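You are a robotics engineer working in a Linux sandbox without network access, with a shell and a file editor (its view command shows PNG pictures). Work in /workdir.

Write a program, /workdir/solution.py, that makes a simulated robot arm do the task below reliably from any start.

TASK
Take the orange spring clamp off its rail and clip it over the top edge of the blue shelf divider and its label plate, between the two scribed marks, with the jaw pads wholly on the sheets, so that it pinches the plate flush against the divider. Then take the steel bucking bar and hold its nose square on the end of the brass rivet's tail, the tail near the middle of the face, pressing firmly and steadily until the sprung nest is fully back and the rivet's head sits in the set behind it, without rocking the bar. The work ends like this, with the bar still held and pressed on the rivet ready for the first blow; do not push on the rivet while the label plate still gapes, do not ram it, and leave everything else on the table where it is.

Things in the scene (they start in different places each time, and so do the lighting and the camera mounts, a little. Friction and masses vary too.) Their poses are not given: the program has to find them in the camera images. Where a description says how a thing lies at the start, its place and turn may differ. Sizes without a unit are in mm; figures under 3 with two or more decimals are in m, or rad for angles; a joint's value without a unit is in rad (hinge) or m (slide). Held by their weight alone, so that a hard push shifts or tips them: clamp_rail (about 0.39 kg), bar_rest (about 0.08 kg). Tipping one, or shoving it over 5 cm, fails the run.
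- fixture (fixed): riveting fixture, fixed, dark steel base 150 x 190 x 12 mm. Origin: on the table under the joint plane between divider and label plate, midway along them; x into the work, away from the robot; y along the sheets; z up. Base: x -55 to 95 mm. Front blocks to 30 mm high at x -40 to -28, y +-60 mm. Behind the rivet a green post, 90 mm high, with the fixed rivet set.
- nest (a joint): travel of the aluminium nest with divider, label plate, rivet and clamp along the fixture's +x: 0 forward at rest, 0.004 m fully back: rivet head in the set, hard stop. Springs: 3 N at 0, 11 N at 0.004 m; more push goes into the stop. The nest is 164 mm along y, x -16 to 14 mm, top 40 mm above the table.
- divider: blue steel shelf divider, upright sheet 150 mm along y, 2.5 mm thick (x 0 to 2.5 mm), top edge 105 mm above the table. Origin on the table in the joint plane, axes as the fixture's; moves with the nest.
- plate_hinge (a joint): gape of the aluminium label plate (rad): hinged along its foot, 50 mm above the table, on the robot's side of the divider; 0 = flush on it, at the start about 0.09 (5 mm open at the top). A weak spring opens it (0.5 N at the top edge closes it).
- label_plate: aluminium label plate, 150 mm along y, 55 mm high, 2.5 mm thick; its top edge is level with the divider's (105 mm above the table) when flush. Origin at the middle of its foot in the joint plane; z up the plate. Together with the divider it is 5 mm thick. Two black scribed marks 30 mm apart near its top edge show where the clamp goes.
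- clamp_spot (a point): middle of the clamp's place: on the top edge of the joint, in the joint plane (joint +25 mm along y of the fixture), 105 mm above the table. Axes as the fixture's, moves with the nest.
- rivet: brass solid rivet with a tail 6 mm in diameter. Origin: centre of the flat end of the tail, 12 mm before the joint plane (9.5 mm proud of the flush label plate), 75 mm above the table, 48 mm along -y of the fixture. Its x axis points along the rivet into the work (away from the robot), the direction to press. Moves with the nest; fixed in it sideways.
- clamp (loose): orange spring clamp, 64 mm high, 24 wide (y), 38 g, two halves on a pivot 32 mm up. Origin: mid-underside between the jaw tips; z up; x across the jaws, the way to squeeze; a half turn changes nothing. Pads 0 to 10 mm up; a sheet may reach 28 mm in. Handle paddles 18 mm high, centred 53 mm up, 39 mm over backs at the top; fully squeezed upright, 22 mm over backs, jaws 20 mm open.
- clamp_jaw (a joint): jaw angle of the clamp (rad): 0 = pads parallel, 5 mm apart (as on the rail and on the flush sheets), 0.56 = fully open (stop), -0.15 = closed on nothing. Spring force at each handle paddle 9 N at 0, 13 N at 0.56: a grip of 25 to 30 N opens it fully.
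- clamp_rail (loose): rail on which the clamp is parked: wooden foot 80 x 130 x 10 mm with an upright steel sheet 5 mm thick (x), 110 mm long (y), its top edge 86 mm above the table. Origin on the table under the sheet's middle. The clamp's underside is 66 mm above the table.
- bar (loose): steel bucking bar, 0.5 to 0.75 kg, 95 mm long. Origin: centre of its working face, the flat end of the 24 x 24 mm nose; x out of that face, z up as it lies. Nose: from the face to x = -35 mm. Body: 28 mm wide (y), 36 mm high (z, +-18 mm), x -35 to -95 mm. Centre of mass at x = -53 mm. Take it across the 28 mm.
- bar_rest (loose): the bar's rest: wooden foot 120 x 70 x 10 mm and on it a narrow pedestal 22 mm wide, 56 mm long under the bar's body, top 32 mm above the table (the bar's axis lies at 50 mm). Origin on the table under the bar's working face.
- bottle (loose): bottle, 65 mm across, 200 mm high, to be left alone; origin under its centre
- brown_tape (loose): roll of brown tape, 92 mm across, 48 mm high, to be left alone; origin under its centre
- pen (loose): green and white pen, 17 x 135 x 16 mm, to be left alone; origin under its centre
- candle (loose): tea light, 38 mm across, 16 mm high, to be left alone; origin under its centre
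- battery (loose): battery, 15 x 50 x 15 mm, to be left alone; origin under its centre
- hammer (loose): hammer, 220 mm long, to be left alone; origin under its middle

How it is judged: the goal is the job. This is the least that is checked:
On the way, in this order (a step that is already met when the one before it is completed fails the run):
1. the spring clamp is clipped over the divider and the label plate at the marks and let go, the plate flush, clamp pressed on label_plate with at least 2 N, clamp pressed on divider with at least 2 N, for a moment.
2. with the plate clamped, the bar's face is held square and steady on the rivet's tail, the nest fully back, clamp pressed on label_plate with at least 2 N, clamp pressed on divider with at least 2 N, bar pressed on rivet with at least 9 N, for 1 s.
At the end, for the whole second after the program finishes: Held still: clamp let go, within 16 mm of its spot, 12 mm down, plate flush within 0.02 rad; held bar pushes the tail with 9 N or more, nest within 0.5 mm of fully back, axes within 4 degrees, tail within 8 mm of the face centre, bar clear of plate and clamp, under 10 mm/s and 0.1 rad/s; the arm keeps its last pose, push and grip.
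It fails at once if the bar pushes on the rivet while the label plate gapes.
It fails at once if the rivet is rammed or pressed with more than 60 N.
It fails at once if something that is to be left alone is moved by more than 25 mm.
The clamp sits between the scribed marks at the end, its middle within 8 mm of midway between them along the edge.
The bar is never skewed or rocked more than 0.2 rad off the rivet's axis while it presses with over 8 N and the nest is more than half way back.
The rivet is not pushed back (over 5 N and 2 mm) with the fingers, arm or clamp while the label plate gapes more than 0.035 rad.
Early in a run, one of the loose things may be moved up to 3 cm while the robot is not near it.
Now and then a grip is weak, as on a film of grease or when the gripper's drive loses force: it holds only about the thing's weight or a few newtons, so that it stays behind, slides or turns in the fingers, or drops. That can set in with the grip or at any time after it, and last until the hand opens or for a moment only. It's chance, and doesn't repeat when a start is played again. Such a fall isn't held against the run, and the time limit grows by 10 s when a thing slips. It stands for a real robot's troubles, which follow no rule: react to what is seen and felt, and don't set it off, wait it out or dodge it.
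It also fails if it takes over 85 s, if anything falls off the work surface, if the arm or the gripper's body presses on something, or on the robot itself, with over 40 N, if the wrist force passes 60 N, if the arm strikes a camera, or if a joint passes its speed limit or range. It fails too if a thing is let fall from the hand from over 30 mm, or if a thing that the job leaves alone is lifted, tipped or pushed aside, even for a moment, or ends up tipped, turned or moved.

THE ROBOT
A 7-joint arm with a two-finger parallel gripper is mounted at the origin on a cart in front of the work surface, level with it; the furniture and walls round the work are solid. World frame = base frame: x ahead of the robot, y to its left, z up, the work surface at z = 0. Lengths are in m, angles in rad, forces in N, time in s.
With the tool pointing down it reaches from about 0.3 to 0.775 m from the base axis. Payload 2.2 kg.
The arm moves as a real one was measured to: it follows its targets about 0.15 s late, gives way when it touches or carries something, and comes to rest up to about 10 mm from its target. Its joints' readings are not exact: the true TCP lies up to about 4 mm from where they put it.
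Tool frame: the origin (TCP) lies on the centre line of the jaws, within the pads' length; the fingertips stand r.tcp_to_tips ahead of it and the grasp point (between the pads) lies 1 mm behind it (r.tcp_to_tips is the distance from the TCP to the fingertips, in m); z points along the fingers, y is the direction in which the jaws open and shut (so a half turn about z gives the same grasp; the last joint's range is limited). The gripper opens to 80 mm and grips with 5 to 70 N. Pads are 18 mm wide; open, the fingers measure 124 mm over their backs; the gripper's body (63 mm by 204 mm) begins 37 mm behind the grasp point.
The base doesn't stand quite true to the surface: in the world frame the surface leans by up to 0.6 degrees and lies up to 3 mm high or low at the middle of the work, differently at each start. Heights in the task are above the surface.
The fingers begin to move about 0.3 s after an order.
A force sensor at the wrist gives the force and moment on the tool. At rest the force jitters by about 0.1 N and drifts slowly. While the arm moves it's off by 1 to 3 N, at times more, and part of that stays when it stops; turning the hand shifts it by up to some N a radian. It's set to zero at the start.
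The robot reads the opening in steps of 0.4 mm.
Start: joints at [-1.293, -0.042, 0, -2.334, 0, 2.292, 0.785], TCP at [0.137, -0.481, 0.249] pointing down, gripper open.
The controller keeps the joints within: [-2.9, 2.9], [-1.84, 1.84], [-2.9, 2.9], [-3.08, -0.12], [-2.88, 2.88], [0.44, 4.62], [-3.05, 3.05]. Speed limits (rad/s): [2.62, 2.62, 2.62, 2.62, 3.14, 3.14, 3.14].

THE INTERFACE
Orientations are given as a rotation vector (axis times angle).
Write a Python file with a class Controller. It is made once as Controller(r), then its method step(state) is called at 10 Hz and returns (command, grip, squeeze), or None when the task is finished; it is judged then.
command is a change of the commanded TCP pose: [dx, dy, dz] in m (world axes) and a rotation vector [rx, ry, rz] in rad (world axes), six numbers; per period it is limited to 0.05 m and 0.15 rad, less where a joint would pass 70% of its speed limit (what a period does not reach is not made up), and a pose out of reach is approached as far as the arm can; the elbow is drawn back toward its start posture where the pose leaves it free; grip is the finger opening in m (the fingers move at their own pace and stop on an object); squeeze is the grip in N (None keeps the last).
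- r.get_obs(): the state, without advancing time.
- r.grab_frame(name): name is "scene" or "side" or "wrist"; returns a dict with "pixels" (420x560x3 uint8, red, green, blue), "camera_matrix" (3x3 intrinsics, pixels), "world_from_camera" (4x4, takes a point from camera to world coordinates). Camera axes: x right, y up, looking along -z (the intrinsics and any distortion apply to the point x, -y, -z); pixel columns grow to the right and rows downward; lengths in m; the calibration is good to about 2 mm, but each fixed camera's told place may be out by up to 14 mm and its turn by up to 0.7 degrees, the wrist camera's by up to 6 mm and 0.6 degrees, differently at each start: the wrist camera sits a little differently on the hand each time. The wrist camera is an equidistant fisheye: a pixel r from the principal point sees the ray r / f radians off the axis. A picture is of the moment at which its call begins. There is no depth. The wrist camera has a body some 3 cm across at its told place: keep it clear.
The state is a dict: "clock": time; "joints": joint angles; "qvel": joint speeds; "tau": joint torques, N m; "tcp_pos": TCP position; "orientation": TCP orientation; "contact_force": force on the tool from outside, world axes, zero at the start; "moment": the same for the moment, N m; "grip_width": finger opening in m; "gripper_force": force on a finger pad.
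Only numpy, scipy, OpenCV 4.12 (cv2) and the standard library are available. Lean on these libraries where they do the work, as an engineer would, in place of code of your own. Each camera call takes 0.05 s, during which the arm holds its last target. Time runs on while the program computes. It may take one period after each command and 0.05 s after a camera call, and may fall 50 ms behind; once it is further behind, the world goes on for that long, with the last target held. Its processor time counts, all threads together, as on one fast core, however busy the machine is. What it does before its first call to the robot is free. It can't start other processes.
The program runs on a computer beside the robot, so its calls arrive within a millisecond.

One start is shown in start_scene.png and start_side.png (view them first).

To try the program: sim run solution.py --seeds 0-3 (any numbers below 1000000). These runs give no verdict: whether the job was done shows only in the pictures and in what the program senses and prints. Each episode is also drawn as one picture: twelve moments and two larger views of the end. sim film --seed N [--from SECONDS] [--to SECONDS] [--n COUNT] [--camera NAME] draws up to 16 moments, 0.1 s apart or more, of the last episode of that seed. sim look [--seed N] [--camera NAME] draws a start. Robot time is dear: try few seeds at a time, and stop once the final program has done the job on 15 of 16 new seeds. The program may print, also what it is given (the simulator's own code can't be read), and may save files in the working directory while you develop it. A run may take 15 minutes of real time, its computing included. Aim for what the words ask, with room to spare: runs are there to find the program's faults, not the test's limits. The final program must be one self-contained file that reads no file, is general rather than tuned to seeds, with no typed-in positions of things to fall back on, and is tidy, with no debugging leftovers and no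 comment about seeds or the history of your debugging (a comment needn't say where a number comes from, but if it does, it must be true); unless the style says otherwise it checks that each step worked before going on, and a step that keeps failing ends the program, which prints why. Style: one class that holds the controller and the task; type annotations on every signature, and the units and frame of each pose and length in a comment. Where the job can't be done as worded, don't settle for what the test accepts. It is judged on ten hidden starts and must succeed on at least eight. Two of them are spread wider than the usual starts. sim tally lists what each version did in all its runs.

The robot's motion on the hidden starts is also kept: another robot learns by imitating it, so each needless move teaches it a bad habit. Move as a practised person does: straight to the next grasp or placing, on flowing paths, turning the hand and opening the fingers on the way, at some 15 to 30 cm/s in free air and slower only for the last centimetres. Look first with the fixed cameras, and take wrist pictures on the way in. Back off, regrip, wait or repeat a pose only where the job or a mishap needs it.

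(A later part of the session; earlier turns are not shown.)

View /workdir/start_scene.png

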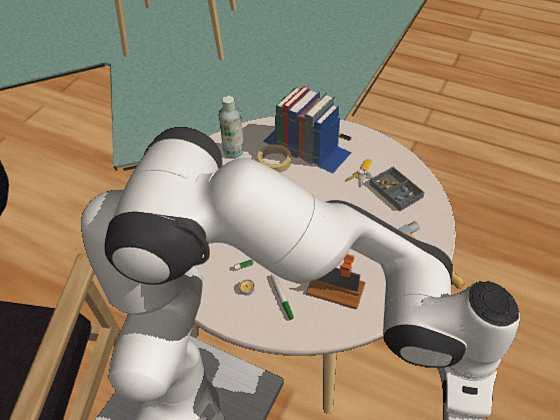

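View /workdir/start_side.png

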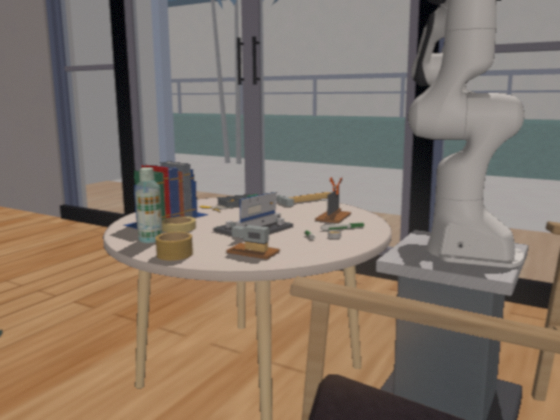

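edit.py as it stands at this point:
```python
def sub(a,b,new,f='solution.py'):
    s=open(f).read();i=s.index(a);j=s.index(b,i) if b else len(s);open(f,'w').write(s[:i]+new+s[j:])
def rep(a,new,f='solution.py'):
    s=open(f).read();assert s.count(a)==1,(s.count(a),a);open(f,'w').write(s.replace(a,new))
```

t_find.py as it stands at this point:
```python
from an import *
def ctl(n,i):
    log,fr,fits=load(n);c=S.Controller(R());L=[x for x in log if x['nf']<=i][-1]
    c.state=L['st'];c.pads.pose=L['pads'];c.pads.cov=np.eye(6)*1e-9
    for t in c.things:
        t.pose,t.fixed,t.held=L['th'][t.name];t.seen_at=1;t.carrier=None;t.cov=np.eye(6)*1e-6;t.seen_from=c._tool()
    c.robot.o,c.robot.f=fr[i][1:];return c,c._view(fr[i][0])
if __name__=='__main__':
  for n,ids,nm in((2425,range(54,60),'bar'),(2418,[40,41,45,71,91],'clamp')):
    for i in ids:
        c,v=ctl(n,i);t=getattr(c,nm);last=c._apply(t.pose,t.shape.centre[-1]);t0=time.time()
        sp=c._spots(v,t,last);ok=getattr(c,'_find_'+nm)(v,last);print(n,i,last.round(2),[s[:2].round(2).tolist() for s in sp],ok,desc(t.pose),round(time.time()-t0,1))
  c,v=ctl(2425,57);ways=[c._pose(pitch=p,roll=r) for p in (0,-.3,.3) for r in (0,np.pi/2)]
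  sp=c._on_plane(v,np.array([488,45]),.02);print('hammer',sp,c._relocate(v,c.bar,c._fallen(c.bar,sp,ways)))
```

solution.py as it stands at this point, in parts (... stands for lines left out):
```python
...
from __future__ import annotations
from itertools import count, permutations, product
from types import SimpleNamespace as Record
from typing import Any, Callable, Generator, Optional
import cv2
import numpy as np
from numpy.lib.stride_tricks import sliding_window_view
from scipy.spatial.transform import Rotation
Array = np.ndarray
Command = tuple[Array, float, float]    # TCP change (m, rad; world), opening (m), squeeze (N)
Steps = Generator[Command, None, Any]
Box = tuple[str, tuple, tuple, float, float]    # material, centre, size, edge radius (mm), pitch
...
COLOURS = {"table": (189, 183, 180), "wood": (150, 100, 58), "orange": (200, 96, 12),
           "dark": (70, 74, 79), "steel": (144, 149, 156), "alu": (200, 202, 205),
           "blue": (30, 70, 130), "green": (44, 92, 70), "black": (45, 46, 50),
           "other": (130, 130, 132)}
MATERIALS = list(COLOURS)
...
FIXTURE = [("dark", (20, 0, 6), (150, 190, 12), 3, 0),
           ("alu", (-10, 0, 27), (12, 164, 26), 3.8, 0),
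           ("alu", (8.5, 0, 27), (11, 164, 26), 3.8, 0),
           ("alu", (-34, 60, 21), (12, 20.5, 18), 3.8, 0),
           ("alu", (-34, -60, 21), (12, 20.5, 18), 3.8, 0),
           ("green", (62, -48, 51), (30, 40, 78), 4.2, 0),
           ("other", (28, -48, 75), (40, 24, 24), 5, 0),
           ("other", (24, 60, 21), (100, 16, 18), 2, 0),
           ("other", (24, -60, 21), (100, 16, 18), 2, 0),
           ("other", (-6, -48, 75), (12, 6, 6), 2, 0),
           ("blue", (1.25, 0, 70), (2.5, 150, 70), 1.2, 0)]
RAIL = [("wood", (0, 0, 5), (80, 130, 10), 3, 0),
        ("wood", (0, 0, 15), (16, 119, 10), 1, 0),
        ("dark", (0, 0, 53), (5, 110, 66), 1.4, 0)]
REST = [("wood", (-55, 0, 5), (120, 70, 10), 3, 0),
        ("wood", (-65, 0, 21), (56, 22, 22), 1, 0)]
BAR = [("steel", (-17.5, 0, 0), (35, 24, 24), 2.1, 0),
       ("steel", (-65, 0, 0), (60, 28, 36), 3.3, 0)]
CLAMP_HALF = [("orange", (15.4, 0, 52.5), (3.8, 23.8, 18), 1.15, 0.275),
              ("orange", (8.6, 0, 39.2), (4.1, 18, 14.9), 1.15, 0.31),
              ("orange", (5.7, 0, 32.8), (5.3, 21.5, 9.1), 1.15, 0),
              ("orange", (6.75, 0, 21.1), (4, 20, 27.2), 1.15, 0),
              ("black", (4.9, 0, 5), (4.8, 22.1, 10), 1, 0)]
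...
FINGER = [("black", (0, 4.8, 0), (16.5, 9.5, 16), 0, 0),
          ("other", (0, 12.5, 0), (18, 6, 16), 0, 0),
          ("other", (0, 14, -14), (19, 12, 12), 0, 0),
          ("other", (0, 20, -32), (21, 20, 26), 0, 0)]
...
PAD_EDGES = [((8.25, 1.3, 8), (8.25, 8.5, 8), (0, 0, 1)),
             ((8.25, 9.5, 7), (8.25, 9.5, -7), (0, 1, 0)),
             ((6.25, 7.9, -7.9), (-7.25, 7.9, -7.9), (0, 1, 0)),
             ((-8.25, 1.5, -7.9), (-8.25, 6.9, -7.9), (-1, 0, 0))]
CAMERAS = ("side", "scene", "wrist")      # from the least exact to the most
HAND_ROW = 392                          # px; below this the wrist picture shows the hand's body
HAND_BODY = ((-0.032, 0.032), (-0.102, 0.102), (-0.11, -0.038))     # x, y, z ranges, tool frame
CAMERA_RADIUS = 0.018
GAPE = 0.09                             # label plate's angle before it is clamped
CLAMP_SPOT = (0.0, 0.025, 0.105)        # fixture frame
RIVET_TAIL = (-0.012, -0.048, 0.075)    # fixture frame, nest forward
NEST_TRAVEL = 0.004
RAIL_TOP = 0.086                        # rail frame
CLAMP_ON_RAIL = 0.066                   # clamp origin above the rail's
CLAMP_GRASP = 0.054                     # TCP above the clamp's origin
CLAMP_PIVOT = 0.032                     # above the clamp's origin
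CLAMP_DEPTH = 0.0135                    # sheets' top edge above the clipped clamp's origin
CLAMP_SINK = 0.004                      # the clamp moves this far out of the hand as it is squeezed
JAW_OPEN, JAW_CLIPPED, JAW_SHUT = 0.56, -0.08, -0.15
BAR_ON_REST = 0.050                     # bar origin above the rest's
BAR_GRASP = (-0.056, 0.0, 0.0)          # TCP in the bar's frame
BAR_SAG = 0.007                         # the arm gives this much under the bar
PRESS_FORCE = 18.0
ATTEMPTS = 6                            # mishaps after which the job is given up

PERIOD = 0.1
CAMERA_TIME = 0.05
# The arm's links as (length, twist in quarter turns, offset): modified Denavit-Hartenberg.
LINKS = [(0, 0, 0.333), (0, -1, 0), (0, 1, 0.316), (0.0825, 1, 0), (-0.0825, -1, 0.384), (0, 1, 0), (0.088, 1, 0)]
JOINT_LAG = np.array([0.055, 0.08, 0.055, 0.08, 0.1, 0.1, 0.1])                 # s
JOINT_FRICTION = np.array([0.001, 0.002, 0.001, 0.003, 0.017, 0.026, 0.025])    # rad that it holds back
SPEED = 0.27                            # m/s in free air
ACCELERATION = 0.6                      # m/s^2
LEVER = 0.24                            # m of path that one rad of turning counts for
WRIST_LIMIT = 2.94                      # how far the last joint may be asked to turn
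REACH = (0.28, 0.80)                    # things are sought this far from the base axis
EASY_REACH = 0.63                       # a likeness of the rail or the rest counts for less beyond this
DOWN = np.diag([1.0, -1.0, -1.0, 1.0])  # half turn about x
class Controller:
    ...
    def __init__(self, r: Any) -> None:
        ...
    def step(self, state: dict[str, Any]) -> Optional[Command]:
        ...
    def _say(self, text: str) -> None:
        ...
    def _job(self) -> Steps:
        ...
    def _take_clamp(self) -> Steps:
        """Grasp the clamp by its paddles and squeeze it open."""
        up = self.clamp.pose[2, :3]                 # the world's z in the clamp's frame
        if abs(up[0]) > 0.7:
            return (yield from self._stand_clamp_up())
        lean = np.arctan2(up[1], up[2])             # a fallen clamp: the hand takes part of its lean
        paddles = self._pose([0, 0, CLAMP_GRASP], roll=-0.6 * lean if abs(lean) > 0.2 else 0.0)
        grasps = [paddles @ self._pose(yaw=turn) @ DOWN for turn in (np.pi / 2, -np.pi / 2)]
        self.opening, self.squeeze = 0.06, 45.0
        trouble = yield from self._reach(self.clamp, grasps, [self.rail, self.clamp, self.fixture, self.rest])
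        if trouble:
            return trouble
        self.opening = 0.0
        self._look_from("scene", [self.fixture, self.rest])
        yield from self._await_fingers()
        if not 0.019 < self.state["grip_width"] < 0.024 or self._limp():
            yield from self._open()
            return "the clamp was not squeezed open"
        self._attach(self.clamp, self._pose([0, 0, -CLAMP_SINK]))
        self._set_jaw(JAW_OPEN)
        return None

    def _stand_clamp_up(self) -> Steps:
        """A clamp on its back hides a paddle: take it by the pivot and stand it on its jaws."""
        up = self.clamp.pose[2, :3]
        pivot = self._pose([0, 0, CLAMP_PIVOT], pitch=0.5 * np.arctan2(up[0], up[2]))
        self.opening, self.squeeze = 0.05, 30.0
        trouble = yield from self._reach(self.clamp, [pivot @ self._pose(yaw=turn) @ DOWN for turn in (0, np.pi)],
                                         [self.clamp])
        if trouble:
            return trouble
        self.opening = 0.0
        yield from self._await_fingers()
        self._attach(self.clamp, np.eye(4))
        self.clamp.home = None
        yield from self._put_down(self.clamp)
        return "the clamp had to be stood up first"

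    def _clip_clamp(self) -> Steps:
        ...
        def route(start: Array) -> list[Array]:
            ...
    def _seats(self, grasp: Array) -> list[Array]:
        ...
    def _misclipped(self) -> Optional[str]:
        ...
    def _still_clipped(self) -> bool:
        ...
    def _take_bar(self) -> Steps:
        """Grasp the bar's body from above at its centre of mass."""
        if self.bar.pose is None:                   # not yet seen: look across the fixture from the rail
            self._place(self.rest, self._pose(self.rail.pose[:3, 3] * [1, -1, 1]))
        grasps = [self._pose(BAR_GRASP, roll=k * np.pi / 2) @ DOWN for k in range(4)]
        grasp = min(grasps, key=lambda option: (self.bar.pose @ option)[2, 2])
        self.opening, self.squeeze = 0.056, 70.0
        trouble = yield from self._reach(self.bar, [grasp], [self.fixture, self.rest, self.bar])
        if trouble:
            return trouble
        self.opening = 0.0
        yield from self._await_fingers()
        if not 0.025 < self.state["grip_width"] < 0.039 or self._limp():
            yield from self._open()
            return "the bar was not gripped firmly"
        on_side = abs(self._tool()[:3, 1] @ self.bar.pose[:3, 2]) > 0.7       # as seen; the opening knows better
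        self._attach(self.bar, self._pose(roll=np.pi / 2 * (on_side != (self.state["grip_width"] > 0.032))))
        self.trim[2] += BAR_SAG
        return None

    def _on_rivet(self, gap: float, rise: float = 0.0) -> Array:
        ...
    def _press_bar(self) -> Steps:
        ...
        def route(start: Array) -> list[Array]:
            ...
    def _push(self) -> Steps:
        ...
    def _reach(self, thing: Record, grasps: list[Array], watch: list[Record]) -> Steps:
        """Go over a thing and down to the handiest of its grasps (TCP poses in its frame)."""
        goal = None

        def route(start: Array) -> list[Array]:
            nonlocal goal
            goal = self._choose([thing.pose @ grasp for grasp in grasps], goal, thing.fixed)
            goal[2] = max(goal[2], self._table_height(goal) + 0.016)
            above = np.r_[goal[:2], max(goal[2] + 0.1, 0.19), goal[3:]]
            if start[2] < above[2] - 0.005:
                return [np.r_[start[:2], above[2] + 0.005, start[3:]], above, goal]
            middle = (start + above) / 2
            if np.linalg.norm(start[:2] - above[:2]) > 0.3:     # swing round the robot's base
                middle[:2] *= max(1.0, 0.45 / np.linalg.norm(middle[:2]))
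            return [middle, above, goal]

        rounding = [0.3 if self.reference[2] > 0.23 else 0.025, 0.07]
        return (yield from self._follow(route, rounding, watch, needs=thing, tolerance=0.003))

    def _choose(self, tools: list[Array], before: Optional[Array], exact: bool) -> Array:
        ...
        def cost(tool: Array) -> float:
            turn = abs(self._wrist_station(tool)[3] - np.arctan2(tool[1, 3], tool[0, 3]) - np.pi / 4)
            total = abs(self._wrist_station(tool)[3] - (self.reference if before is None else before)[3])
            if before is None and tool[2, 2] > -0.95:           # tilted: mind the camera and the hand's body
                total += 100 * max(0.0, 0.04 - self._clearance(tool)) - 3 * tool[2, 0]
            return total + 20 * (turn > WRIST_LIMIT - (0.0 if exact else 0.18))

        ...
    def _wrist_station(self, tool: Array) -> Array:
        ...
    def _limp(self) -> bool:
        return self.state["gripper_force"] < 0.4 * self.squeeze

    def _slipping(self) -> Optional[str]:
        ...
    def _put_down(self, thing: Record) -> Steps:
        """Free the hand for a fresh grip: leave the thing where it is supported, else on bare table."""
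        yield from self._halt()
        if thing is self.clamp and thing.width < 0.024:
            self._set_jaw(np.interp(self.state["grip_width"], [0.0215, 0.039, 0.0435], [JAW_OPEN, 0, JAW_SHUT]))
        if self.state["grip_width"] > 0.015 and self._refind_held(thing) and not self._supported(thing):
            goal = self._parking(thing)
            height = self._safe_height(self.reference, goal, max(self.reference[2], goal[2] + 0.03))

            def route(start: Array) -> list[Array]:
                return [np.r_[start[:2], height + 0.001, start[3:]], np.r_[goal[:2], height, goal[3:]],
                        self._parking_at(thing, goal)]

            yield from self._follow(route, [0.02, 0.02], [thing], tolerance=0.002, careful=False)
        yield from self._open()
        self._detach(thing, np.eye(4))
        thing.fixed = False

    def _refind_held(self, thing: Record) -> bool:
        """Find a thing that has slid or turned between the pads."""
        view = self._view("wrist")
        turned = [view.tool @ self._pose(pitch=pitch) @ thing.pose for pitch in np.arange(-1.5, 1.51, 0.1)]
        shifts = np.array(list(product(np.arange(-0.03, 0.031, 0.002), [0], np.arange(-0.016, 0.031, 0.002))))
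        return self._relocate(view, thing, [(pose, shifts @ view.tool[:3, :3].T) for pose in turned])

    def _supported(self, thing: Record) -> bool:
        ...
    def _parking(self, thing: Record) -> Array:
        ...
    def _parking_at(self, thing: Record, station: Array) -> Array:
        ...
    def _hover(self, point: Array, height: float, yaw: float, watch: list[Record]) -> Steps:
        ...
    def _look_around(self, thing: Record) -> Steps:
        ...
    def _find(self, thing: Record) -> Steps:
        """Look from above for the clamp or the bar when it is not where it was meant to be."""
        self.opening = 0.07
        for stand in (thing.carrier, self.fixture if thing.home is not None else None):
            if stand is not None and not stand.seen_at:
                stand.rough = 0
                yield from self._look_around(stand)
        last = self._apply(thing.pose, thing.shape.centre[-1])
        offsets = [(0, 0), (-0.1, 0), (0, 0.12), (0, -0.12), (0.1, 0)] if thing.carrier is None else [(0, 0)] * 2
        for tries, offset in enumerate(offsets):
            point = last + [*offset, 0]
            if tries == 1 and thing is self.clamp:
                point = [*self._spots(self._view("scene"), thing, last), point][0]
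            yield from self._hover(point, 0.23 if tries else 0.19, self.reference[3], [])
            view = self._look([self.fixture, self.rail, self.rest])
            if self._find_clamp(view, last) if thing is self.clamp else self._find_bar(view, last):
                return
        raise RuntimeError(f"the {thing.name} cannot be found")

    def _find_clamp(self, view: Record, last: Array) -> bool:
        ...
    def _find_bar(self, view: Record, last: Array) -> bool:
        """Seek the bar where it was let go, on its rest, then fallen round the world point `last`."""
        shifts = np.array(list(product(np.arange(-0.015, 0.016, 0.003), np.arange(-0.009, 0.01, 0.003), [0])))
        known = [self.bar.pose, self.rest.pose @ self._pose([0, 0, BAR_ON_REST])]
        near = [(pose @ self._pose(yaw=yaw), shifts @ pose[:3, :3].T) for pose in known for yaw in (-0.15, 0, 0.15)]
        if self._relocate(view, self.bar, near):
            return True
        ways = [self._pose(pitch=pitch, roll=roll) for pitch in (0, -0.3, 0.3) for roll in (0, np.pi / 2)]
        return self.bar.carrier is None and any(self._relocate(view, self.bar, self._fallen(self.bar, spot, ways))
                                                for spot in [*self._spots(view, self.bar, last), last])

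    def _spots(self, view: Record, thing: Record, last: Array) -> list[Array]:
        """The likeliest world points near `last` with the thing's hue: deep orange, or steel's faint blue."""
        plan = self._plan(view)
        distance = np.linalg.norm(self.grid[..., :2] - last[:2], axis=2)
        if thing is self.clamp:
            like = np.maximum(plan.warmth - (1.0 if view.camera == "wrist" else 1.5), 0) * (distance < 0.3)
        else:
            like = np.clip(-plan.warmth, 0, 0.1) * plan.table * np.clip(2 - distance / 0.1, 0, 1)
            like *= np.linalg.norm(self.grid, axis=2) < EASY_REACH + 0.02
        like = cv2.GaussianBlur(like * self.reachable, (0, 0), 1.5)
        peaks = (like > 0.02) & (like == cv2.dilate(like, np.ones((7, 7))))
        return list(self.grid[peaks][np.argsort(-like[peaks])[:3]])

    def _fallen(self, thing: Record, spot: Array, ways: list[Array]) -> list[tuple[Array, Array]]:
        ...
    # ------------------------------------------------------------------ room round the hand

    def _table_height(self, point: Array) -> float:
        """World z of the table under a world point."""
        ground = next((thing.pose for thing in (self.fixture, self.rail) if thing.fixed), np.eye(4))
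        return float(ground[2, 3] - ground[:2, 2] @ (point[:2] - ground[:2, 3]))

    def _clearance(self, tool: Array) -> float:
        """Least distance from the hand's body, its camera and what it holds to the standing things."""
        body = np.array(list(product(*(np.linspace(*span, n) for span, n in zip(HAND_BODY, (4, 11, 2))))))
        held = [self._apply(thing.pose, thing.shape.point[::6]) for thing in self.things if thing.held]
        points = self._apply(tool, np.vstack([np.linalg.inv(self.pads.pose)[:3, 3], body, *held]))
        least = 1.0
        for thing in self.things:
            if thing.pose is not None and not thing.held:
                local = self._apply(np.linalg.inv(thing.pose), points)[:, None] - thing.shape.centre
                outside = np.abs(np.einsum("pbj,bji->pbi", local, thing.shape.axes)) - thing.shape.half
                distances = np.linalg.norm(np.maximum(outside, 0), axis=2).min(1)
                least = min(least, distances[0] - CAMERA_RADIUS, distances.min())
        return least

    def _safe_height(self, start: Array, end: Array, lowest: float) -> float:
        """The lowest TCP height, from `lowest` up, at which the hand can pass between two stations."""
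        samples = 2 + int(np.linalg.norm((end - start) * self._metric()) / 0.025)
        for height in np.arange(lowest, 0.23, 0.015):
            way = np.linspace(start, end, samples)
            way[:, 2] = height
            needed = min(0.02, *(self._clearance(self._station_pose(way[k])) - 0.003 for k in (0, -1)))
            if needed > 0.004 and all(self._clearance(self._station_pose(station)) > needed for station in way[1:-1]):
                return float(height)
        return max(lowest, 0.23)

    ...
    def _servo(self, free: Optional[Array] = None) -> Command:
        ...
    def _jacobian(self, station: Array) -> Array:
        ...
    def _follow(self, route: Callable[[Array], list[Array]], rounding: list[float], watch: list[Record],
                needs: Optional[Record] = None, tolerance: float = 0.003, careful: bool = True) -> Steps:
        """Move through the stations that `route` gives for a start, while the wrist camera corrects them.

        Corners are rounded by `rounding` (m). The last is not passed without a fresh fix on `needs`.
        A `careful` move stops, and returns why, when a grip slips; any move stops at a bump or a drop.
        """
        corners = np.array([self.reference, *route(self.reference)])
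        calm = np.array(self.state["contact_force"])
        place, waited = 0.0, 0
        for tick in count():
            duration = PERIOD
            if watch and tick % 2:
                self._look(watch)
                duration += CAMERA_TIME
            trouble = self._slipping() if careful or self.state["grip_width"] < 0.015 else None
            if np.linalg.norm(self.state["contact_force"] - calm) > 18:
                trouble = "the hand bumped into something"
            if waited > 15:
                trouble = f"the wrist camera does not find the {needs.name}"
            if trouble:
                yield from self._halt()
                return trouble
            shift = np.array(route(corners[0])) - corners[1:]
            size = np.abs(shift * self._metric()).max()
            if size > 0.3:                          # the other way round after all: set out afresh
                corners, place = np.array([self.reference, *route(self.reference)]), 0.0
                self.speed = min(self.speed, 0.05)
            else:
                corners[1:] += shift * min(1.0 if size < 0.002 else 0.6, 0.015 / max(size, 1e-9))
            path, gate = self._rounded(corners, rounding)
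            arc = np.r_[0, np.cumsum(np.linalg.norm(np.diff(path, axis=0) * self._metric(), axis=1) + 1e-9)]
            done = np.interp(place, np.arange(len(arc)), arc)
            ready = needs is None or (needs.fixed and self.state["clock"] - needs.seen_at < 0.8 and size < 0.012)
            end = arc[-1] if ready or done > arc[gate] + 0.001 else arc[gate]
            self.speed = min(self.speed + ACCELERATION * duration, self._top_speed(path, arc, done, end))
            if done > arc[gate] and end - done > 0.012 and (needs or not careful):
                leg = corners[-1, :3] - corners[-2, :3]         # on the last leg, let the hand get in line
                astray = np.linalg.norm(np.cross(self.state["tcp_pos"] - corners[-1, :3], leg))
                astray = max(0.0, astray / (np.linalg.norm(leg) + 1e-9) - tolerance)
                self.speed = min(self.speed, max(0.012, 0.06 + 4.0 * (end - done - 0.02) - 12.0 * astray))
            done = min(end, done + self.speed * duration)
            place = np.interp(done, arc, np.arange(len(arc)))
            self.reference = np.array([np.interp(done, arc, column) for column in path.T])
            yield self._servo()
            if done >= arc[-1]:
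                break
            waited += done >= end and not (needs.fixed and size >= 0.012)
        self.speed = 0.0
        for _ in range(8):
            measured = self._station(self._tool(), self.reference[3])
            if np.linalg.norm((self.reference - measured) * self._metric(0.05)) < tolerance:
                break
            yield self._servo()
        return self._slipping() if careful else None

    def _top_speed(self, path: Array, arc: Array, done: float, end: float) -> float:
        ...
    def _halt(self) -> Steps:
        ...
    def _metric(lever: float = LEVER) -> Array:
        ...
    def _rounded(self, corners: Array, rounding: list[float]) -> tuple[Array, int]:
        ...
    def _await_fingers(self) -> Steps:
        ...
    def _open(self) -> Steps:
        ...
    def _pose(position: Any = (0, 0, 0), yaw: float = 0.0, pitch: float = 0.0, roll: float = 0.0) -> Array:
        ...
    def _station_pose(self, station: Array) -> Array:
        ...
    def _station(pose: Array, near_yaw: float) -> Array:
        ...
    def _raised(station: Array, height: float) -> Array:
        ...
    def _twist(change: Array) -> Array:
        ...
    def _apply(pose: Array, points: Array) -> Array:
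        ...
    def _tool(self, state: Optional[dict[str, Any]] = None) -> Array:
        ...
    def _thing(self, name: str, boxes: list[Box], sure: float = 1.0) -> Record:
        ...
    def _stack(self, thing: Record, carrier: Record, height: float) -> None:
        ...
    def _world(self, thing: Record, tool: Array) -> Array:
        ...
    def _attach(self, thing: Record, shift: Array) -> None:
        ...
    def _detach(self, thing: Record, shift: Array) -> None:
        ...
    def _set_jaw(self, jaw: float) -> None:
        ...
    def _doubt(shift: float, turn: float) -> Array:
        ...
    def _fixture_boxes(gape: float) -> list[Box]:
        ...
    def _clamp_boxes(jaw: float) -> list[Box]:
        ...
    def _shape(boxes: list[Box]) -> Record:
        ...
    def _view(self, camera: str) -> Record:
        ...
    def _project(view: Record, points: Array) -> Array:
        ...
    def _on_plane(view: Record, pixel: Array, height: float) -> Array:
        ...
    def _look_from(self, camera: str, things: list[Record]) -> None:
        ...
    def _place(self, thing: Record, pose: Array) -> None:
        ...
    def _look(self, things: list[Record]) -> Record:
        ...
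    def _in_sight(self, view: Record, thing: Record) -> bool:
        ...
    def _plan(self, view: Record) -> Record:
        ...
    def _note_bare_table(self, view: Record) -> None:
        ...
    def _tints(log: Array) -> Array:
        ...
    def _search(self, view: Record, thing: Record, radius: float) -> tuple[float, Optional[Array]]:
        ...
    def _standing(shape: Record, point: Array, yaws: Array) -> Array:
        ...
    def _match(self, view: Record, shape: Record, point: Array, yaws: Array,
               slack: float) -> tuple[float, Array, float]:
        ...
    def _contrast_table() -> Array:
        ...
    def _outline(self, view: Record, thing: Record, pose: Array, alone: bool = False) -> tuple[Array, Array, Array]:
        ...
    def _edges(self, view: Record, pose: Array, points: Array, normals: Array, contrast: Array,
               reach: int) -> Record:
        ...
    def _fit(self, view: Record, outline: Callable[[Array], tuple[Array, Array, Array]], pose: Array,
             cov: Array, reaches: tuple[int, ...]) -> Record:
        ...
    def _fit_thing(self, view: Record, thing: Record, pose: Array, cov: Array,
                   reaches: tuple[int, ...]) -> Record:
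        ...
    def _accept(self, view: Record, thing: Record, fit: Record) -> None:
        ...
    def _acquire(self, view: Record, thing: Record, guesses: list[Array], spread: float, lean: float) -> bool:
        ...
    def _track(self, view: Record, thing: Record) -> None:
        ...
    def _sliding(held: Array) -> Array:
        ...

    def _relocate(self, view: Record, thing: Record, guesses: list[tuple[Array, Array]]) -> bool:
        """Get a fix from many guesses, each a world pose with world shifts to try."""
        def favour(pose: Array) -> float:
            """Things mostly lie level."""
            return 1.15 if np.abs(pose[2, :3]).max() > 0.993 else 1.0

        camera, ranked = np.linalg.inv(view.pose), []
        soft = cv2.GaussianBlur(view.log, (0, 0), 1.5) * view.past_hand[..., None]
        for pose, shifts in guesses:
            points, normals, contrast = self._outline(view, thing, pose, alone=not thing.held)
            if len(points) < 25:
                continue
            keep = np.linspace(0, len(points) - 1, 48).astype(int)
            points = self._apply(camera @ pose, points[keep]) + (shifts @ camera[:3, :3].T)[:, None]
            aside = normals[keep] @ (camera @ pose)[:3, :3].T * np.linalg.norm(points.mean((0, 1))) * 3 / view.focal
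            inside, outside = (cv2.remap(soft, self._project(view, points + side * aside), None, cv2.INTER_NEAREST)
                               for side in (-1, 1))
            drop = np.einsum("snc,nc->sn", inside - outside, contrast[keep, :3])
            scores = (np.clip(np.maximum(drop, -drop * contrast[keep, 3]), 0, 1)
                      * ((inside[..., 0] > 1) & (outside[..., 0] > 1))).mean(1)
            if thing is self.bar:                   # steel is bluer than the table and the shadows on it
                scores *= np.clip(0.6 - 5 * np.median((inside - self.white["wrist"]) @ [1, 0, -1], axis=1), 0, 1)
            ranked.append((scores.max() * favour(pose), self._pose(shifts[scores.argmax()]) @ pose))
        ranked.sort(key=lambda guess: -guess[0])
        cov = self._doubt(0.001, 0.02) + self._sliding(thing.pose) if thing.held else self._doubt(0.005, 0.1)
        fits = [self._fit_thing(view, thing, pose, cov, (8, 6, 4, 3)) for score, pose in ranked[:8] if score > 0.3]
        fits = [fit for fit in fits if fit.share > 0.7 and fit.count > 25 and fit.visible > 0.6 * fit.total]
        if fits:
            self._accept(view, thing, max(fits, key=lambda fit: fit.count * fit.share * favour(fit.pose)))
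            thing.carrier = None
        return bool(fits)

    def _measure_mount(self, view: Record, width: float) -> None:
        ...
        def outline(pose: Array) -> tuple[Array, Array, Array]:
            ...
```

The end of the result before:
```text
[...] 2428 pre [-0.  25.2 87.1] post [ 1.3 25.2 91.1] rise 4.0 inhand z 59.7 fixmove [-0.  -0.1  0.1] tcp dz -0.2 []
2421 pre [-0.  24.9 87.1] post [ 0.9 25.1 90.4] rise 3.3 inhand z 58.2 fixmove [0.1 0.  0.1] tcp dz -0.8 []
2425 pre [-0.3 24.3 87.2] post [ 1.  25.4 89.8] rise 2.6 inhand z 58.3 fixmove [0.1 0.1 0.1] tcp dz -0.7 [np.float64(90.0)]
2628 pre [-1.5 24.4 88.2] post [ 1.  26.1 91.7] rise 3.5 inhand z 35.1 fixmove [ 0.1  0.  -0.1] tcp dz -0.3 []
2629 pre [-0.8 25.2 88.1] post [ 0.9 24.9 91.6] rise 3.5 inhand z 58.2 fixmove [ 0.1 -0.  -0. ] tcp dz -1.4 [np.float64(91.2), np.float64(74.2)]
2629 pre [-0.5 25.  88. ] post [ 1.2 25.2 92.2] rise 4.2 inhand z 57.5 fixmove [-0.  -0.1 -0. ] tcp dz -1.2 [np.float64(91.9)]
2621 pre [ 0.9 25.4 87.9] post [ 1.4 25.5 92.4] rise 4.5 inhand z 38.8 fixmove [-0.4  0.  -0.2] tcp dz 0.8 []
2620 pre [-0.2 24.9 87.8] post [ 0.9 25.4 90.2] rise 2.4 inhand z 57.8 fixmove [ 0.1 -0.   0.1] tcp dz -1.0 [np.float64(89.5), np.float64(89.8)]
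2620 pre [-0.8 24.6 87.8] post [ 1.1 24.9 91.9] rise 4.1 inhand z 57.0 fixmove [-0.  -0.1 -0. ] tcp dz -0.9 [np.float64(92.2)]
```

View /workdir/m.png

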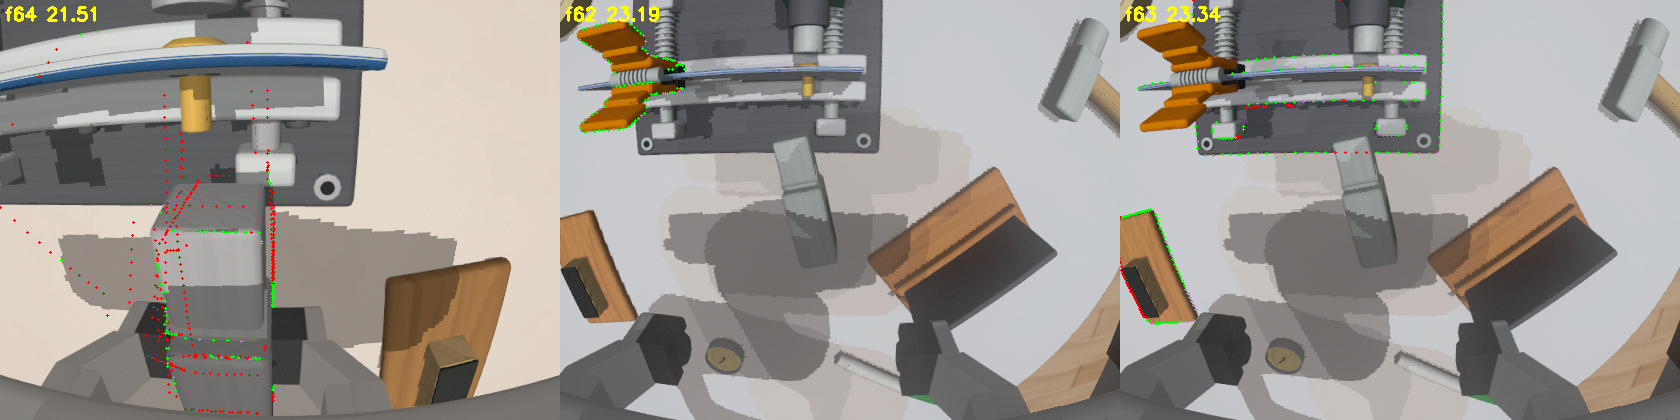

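```bash
cd /workdir && export OMP_NUM_THREADS=1; cat > e4.py <<'EOF'
from edit import *
rep('< 0.4 * self.squeeze','< 0.75 * self.squeeze')
rep('''        if self.state["grip_width"] > 0.015 and self._refind_held(thing) and not self._supported(thing):
''','''        if self.state["grip_width"] > EMPTY:
            self._refind_held(thing)
        if self.state["grip_width"] > EMPTY and not self._supported(thing):
''')
rep('self.state["grip_width"] < 0.015','self.state["grip_width"] < EMPTY')
rep('''PRESS_FORCE = 18.0
''','''EMPTY = 0.015                           # fingers that close further than this hold nothing
PRESS_FORCE = 18.0
''')
rep('''    def _refind_held(self, thing: Record) -> bool:
        """Find a thing that has slid or turned between the pads."""''','''    def _refind_held(self, thing: Record) -> None:
        """Find a thing that has slid or turned between the pads; failing that, its last pose stands."""''')
rep('        return self._relocate(view, thing, [(pose, shifts @','        self._relocate(view, thing, [(pose, shifts @')
rep('''        """Look from above for the clamp or the bar when it is not where it was meant to be."""
        self.opening = 0.07
''','''        """Look for the clamp or the bar after a mishap: where it was let go, else from above."""
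        if thing.carrier is None and self._acquire(self._view("wrist"), thing, [thing.pose], 0.003, 0.05):
            return
        self.opening = 0.07
''')
rep('for spot in [*self._spots(view, self.bar, last), last])','for spot in [last, *self._spots(view, self.bar, last)])')
rep('''            like *= np.linalg.norm(self.grid, axis=2) < EASY_REACH + 0.02
''','''            like *= np.linalg.norm(self.grid, axis=2) < EASY_REACH + 0.02
            like *= self._distances(self.grid + [0, 0, 0.02], thing) > 0.02
''')
sub('        least = 1.0\n','    def _safe_height','''        distances = self._distances(points)
        return min(distances[0] - CAMERA_RADIUS, distances.min())

    def _distances(self, points: Array, but: Optional[Record] = None) -> Array:
        """Distance from each world point to the nearest thing that is not in the hand, `but` one."""
        least = np.ones(points.shape[:-1])
        for thing in self.things:
            if thing.pose is not None and not thing.held and thing is not but:
                local = self._apply(np.linalg.inv(thing.pose), points)[..., None, :] - thing.shape.centre
                outside = np.abs(np.einsum("...bj,bji->...bi", local, thing.shape.axes)) - thing.shape.half
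                least = np.minimum(least, np.linalg.norm(np.maximum(outside, 0), axis=-1).min(-1))
        return least

''')
sub('        camera, ranked = np.linalg.inv(view.pose), []','        ranked.sort(','''        camera, ranked = np.linalg.inv(view.pose), []
        soft = cv2.GaussianBlur(view.log, (0, 0), 1.5) * view.past_hand[..., None]
        for pose, shifts in guesses:
            points, normals, contrast = self._outline(view, thing, pose, alone=not thing.held)
            if len(points) < 25:
                continue
            keep = np.linspace(0, len(points) - 1, 48).astype(int)
            points = self._apply(camera @ pose, points[keep]) + (shifts @ camera[:3, :3].T)[:, None]
            aside = normals[keep] @ (camera @ pose)[:3, :3].T * np.linalg.norm(points.mean((0, 1))) * 3 / view.focal
            inside, outside = (cv2.remap(soft, self._project(view, points + side * aside), None, cv2.INTER_NEAREST)
                               for side in (-1, 1))
            drop = np.einsum("snc,nc->sn", inside - outside, contrast[keep, :3])
            facing = np.abs(normals[keep]).argmax(1)            # ends count about as much as long sides
            weights = 1 / (np.bincount(facing)[facing] + 6)
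            seen = weights * ((inside[..., 0] > 1) & (outside[..., 0] > 1))
            scores = (np.sum(np.clip(np.maximum(drop, -drop * contrast[keep, 3]), 0, 1) * seen, axis=1)
                      / np.maximum(seen.sum(1), 0.7 * weights.sum()))
            if thing is self.bar and not thing.held:            # steel is bluer than the table and its shadows
                scores *= np.clip(0.6 - 5 * np.median((inside - self.white["wrist"]) @ [1, 0, -1], axis=1), 0, 1)
                scores *= self._distances(self._apply(pose, thing.shape.centre) + shifts[:, None], thing).min(1) > 0.009
            ranked.append((scores.max() * favour(pose), self._pose(shifts[scores.argmax()]) @ pose))
''')
rep('for score, pose in ranked[:8] if score > 0.3]','for score, pose in ranked[:12] if score > 0.25]')
rep('''            above = np.r_[goal[:2], max(goal[2] + 0.1, 0.19), goal[3:]]
''','''            if astride:
                return list(np.linspace(start, goal, 4)[1:])
            above = np.r_[goal[:2], max(goal[2] + 0.1, 0.19), goal[3:]]
''')
rep('''        """Go over a thing and down to the handiest of its grasps (TCP poses in its frame)."""
        goal = None
''','''        """Go over a thing and down to the handiest of its grasps (TCP poses in its frame)."""
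        goal = None
        offsets = [np.linalg.inv(self._tool()) @ thing.pose @ grasp for grasp in grasps]
        astride = any(np.linalg.norm(offset[:3, 3] * [1, 6, 1]) < 0.035 and offset[1, 1] > 0.99 for offset in offsets)
        if thing.carrier is None and max(self._clearance(thing.pose @ grasp) for grasp in grasps) < 0.002:
            raise RuntimeError(f"there is no room to take the {thing.name} where it lies")
''')
EOF
python e4.py; python t_find.py; python - <<'EOF'
from t_find import *
for n,i in((2629,64),(2421,64),(2621,91),(2425,53)):
    c,v=ctl(n,i);t0=time.time();p=c.bar.pose;c._refind_held(c.bar);print(n,c.bar.pose is not p,desc(c.bar.pose@S.DOWN),round(time.time()-t0,1))
for n,i in((2629,65),(2620,61),(2620,63)):
    c,v=ctl(n,i);t0=time.time();t=c.bar;
    if n==2620: c.bar.pose=[L for L in load(n)[0] if L['st']['clock']<21.8][-1]['th']['bar'][0]
    last=c._apply(t.pose,t.shape.centre[-1]);print(n,last.round(3),c._find_bar(v,last),desc(t.pose),round(time.time()-t0,1),c._clearance(t.pose@c._pose(S.BAR_GRASP)@S.DOWN))
for f in sorted(glob.glob('d/r*.pkl'))[11:]:
    log=pickle.load(open(f,'rb'))[0]
    print(f,sorted({round(L['st']['gripper_force']) for L in log if L['th']['bar'][2] or L['th']['clamp'][2]}))
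EOF
```

```text
2425 54 [ 0.46 -0.07  0.09] [[0.42, -0.15], [0.37, -0.08]] True [ 483.011 -150.939   16.133    0.017   -0.001    1.716] 4.3
2425 55 [ 0.46 -0.07  0.09] [[0.42, -0.15], [0.38, -0.06]] True [ 483.459 -151.427   15.663    0.014    0.011    1.681] 3.5
2425 56 [ 0.46 -0.07  0.09] [[0.42, -0.15], [0.38, -0.06]] True [ 481.25  -151.316   11.26    -0.001    0.237    0.003] 2.8
2425 57 [ 0.46 -0.07  0.09] [[0.43, -0.15], [0.37, -0.08]] True [ 487.132 -151.193   16.562    0.026    0.008    1.686] 3.0
2425 58 [ 0.46 -0.07  0.09] [[0.43, -0.16], [0.38, -0.06]] True [ 485.862 -147.381   16.21    -0.004   -0.026   -0.091] 5.0
2425 59 [ 0.46 -0.07  0.09] [[0.43, -0.15], [0.37, -0.08]] True [ 481.451 -152.376   14.371    0.021   -0.008    1.552] 3.3
2418 40 [0.67 0.09 0.  ] [] False [660.472  90.404  -2.263  -0.178  -0.     -0.   ] 1.1
2418 41 [0.67 0.09 0.  ] [] False [660.472  90.404  -2.263  -0.178  -0.     -0.   ] 0.9
2418 45 [0.67 0.09 0.  ] [[0.54, -0.1]] True [589.168 -90.314   3.005  -3.137   1.283  -0.15 ] 1.6
2418 71 [ 0.47 -0.06  0.  ] [[0.48, -0.06]] True [479.971 -62.006  -2.88   -2.948  -0.003  -0.003] 1.6
2418 91 [ 0.48 -0.06 -0.  ] [[0.47, -0.05]] True [478.863 -60.303  -3.564  -2.944   0.001  -0.015] 1.4
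hammer [ 0.6525 -0.2666  0.02  ] True
2629 False [55.635 -0.195 -0.555 -0.004  0.011 -0.002] 0.8
2421 True [41.192 -0.083 -5.338 -0.007  0.291 -0.001] 0.6
2621 True [56.258 -0.257 -2.413 -0.005  0.048 -0.004] 0.7
2425 False [55.373 -0.28   5.789 -0.007 -0.011 -0.005] 0.7
2629 [ 0.531 -0.071  0.078] True [582.693 -74.455  45.952  -0.023  -0.293  -0.021] 2.8 0.01999999999999998
2620 [ 0.551 -0.055  0.08 ] True [599.397 -42.706  23.519   0.153  -0.051  -0.036] 3.1 -0.0015241297834944836
2620 [ 0.551 -0.055  0.08 ] True [599.221 -42.545  21.309   0.155  -0.026  -0.039] 3.6 -0.004865418050679001
d/r19264_2067.pkl [0, 7, 9, 45, 70]
d/r19284_2070.pkl [0, 5, 9, 45, 70]
d/r19816_2277.pkl [0, 7, 9, 45, 70]
d/r19832_2279.pkl [0, 7, 9, 45, 70]
d/r19899_2283.pkl [0, 7, 9, 44, 70]
d/r19952_2275.pkl [0, 6, 9, 45, 70]
d/r20242_2428.pkl [0, 5, 7, 9, 36, 45, 70]
d/r20259_2421.pkl [0, 6, 9, 45, 65, 69, 70]
d/r20303_2425.pkl [0, 6, 9, 45, 70]
d/r20562_2418.pkl [0, 6, 7, 8, 9, 10, 30, 45]
d/r21155_2628.pkl [0, 5, 7, 9, 10, 45, 70]
d/r21162_2629.pkl [0, 5, 9, 45, 70]
d/r21262_2621.pkl [0, 4, 7, 9, 10, 15, 16, 31, 32, 45, 70]
d/r21331_2620.pkl [0, 5, 9, 45, 70]
```

```bash
cd /workdir && export OMP_NUM_THREADS=1; cat > e5.py <<'EOF'
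from edit import *
rep('''        if thing.carrier is None and max(self._clearance(thing.pose @ grasp) for grasp in grasps) < 0.002:
            raise RuntimeError(f"there is no room to take the {thing.name} where it lies")
''','')
rep('''        grasps = [paddles @ self._pose(yaw=turn) @ DOWN for turn in (np.pi / 2, -np.pi / 2)]
''','''        grasps = self._roomy(self.clamp, [paddles @ self._pose(yaw=turn) @ DOWN for turn in (np.pi / 2, -np.pi / 2)])
''')
rep('''        trouble = yield from self._reach(self.clamp, [pivot @ self._pose(yaw=turn) @ DOWN for turn in (0, np.pi)],
                                         [self.clamp])
''','''        grasps = self._roomy(self.clamp, [pivot @ self._pose(yaw=turn) @ DOWN for turn in (0, np.pi)])
        trouble = yield from self._reach(self.clamp, grasps, [self.clamp])
''')
rep('''        self.opening, self.squeeze = 0.056, 70.0
        trouble = yield from self._reach(self.bar, [grasp], [self.fixture, self.rest, self.bar])
''','''        leaning = [grasp @ self._pose([-0.03 * lean, 0, 0], pitch=lean) for lean in (0, 0.15, 0.3)]
        self.opening, self.squeeze = 0.056, 70.0
        trouble = yield from self._reach(self.bar, self._roomy(self.bar, leaning)[:1],
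                                         [self.fixture, self.rest, self.bar])
''')
rep('''    def _clearance(self, tool: Array) -> float:
        """Least distance from the hand's body, its camera and what it holds to the standing things."""''','''    def _roomy(self, thing: Record, grasps: list[Array]) -> list[Array]:
        """Those grasps (TCP poses in its frame) of a fallen thing that the hand can come down to freely."""
        if thing.carrier is not None:
            return grasps
        rooms = [min(self._clearance(self._pose([0, 0, height]) @ thing.pose @ grasp, thing)
                     for height in (0, 0.03, 0.06, 0.09)) for grasp in grasps]
        if max(rooms) < 0.002:
            raise RuntimeError(f"there is no room to take the {thing.name} where it lies")
        return [grasp for grasp, room in zip(grasps, rooms) if room >= min(0.012, max(rooms))]

    def _clearance(self, tool: Array, but: Optional[Record] = None) -> float:
        """Least distance from the hand's body, camera and load at a world TCP pose to all things `but` one."""''')
rep('distances = self._distances(points)\n','distances = self._distances(points, but)\n')
rep('''            if before is None and tool[2, 2] > -0.95:           # tilted: mind the camera and the hand's body
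                total += 100 * max(0.0, 0.04 - self._clearance(tool)) - 3 * tool[2, 0]
''','''            if before is None and tool[2, 2] > -0.95:           # tilted: keep the camera on the upper side
                total -= 3 * tool[2, 0]
''')
EOF
python e5.py; python - <<'EOF'
from t_find import *
for n,i,js in((2629,65,range(66,73)),(2620,61,range(62,70))):
    c,v=ctl(n,i);t=c.bar
    if n==2620: c.bar.pose=[L for L in load(n)[0] if L['st']['clock']<21.8][-1]['th']['bar'][0]
    c._find_bar(v,c._apply(t.pose,t.shape.centre[-1]));print(desc(t.pose),desc(c.fixture.pose),np.linalg.inv(c.pads.pose)[:3,3])
    g=c._pose(S.BAR_GRASP)@S.DOWN
    print([round(c._clearance(t.pose@g@c._pose([-.03*l,0,0],pitch=l),t),4) for l in(0,.15,.3)])
    fr=load(n)[1]
    for j in js:
        c.robot.o,c.robot.f=fr[j][1:];v=c._view('wrist');c._track(v,t);f=c._fit_thing(v,t,t.pose,t.cov,(3,));print(j,desc(t.pose),t.fixed,t.misses,f.share,f.count)
EOF
```

```text
[582.693 -74.455  45.952  -0.023  -0.293  -0.021] [626.855 -27.143   0.599  -0.051  -0.002   0.005] [ 0.0724  0.0138 -0.0786]
[np.float64(0.028), np.float64(0.0204), np.float64(0.0121)]
66 [582.661 -74.485  46.118  -0.023  -0.295  -0.021] True 0 0.9142857142857143 96
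67 [582.641 -74.485  46.19   -0.024  -0.295  -0.022] True 0 0.9047619047619048 95
68 [582.68  -74.272  46.369  -0.023  -0.297  -0.021] True 0 0.9142857142857143 96
69 [582.949 -73.667  47.328  -0.024  -0.303  -0.016] True 0 0.8761904761904762 92
70 [583.246 -73.571  45.863  -0.019  -0.292  -0.018] True 0 0.9333333333333333 98
71 [583.36  -73.525  44.624  -0.017  -0.285  -0.019] True 0 0.9711538461538461 101
72 [583.557 -73.603  44.1    -0.015  -0.28   -0.019] True 0 0.9519230769230769 99
[599.397 -42.706  23.519   0.153  -0.051  -0.036] [644.056 -12.498   2.948  -0.06    0.014  -0.005] [ 0.0787  0.0139 -0.0789]
[np.float64(-0.0015), np.float64(0.0161), np.float64(0.0108)]
62 [599.761 -42.884  24.542   0.152  -0.057  -0.033] True 0 0.7102803738317757 76
63 [599.918 -42.937  25.111   0.151  -0.062  -0.032] True 0 0.7102803738317757 76
64 [599.968 -42.938  25.346   0.151  -0.064  -0.032] True 0 0.719626168224299 77
65 [600.081 -43.193  25.044   0.152  -0.061  -0.035] True 0 0.6868686868686869 68
66 [601.101 -43.549  27.358   0.149  -0.075  -0.03 ] True 0 0.7794117647058824 99
67 [601.561 -43.181  28.357   0.149  -0.076  -0.026] True 0 0.9714285714285714 102
68 [601.695 -43.168  28.279   0.15   -0.075  -0.025] True 0 0.9333333333333333 98
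69 [601.692 -43.17   28.118   0.15   -0.075  -0.025] True 0 0.9278350515463918 90
```

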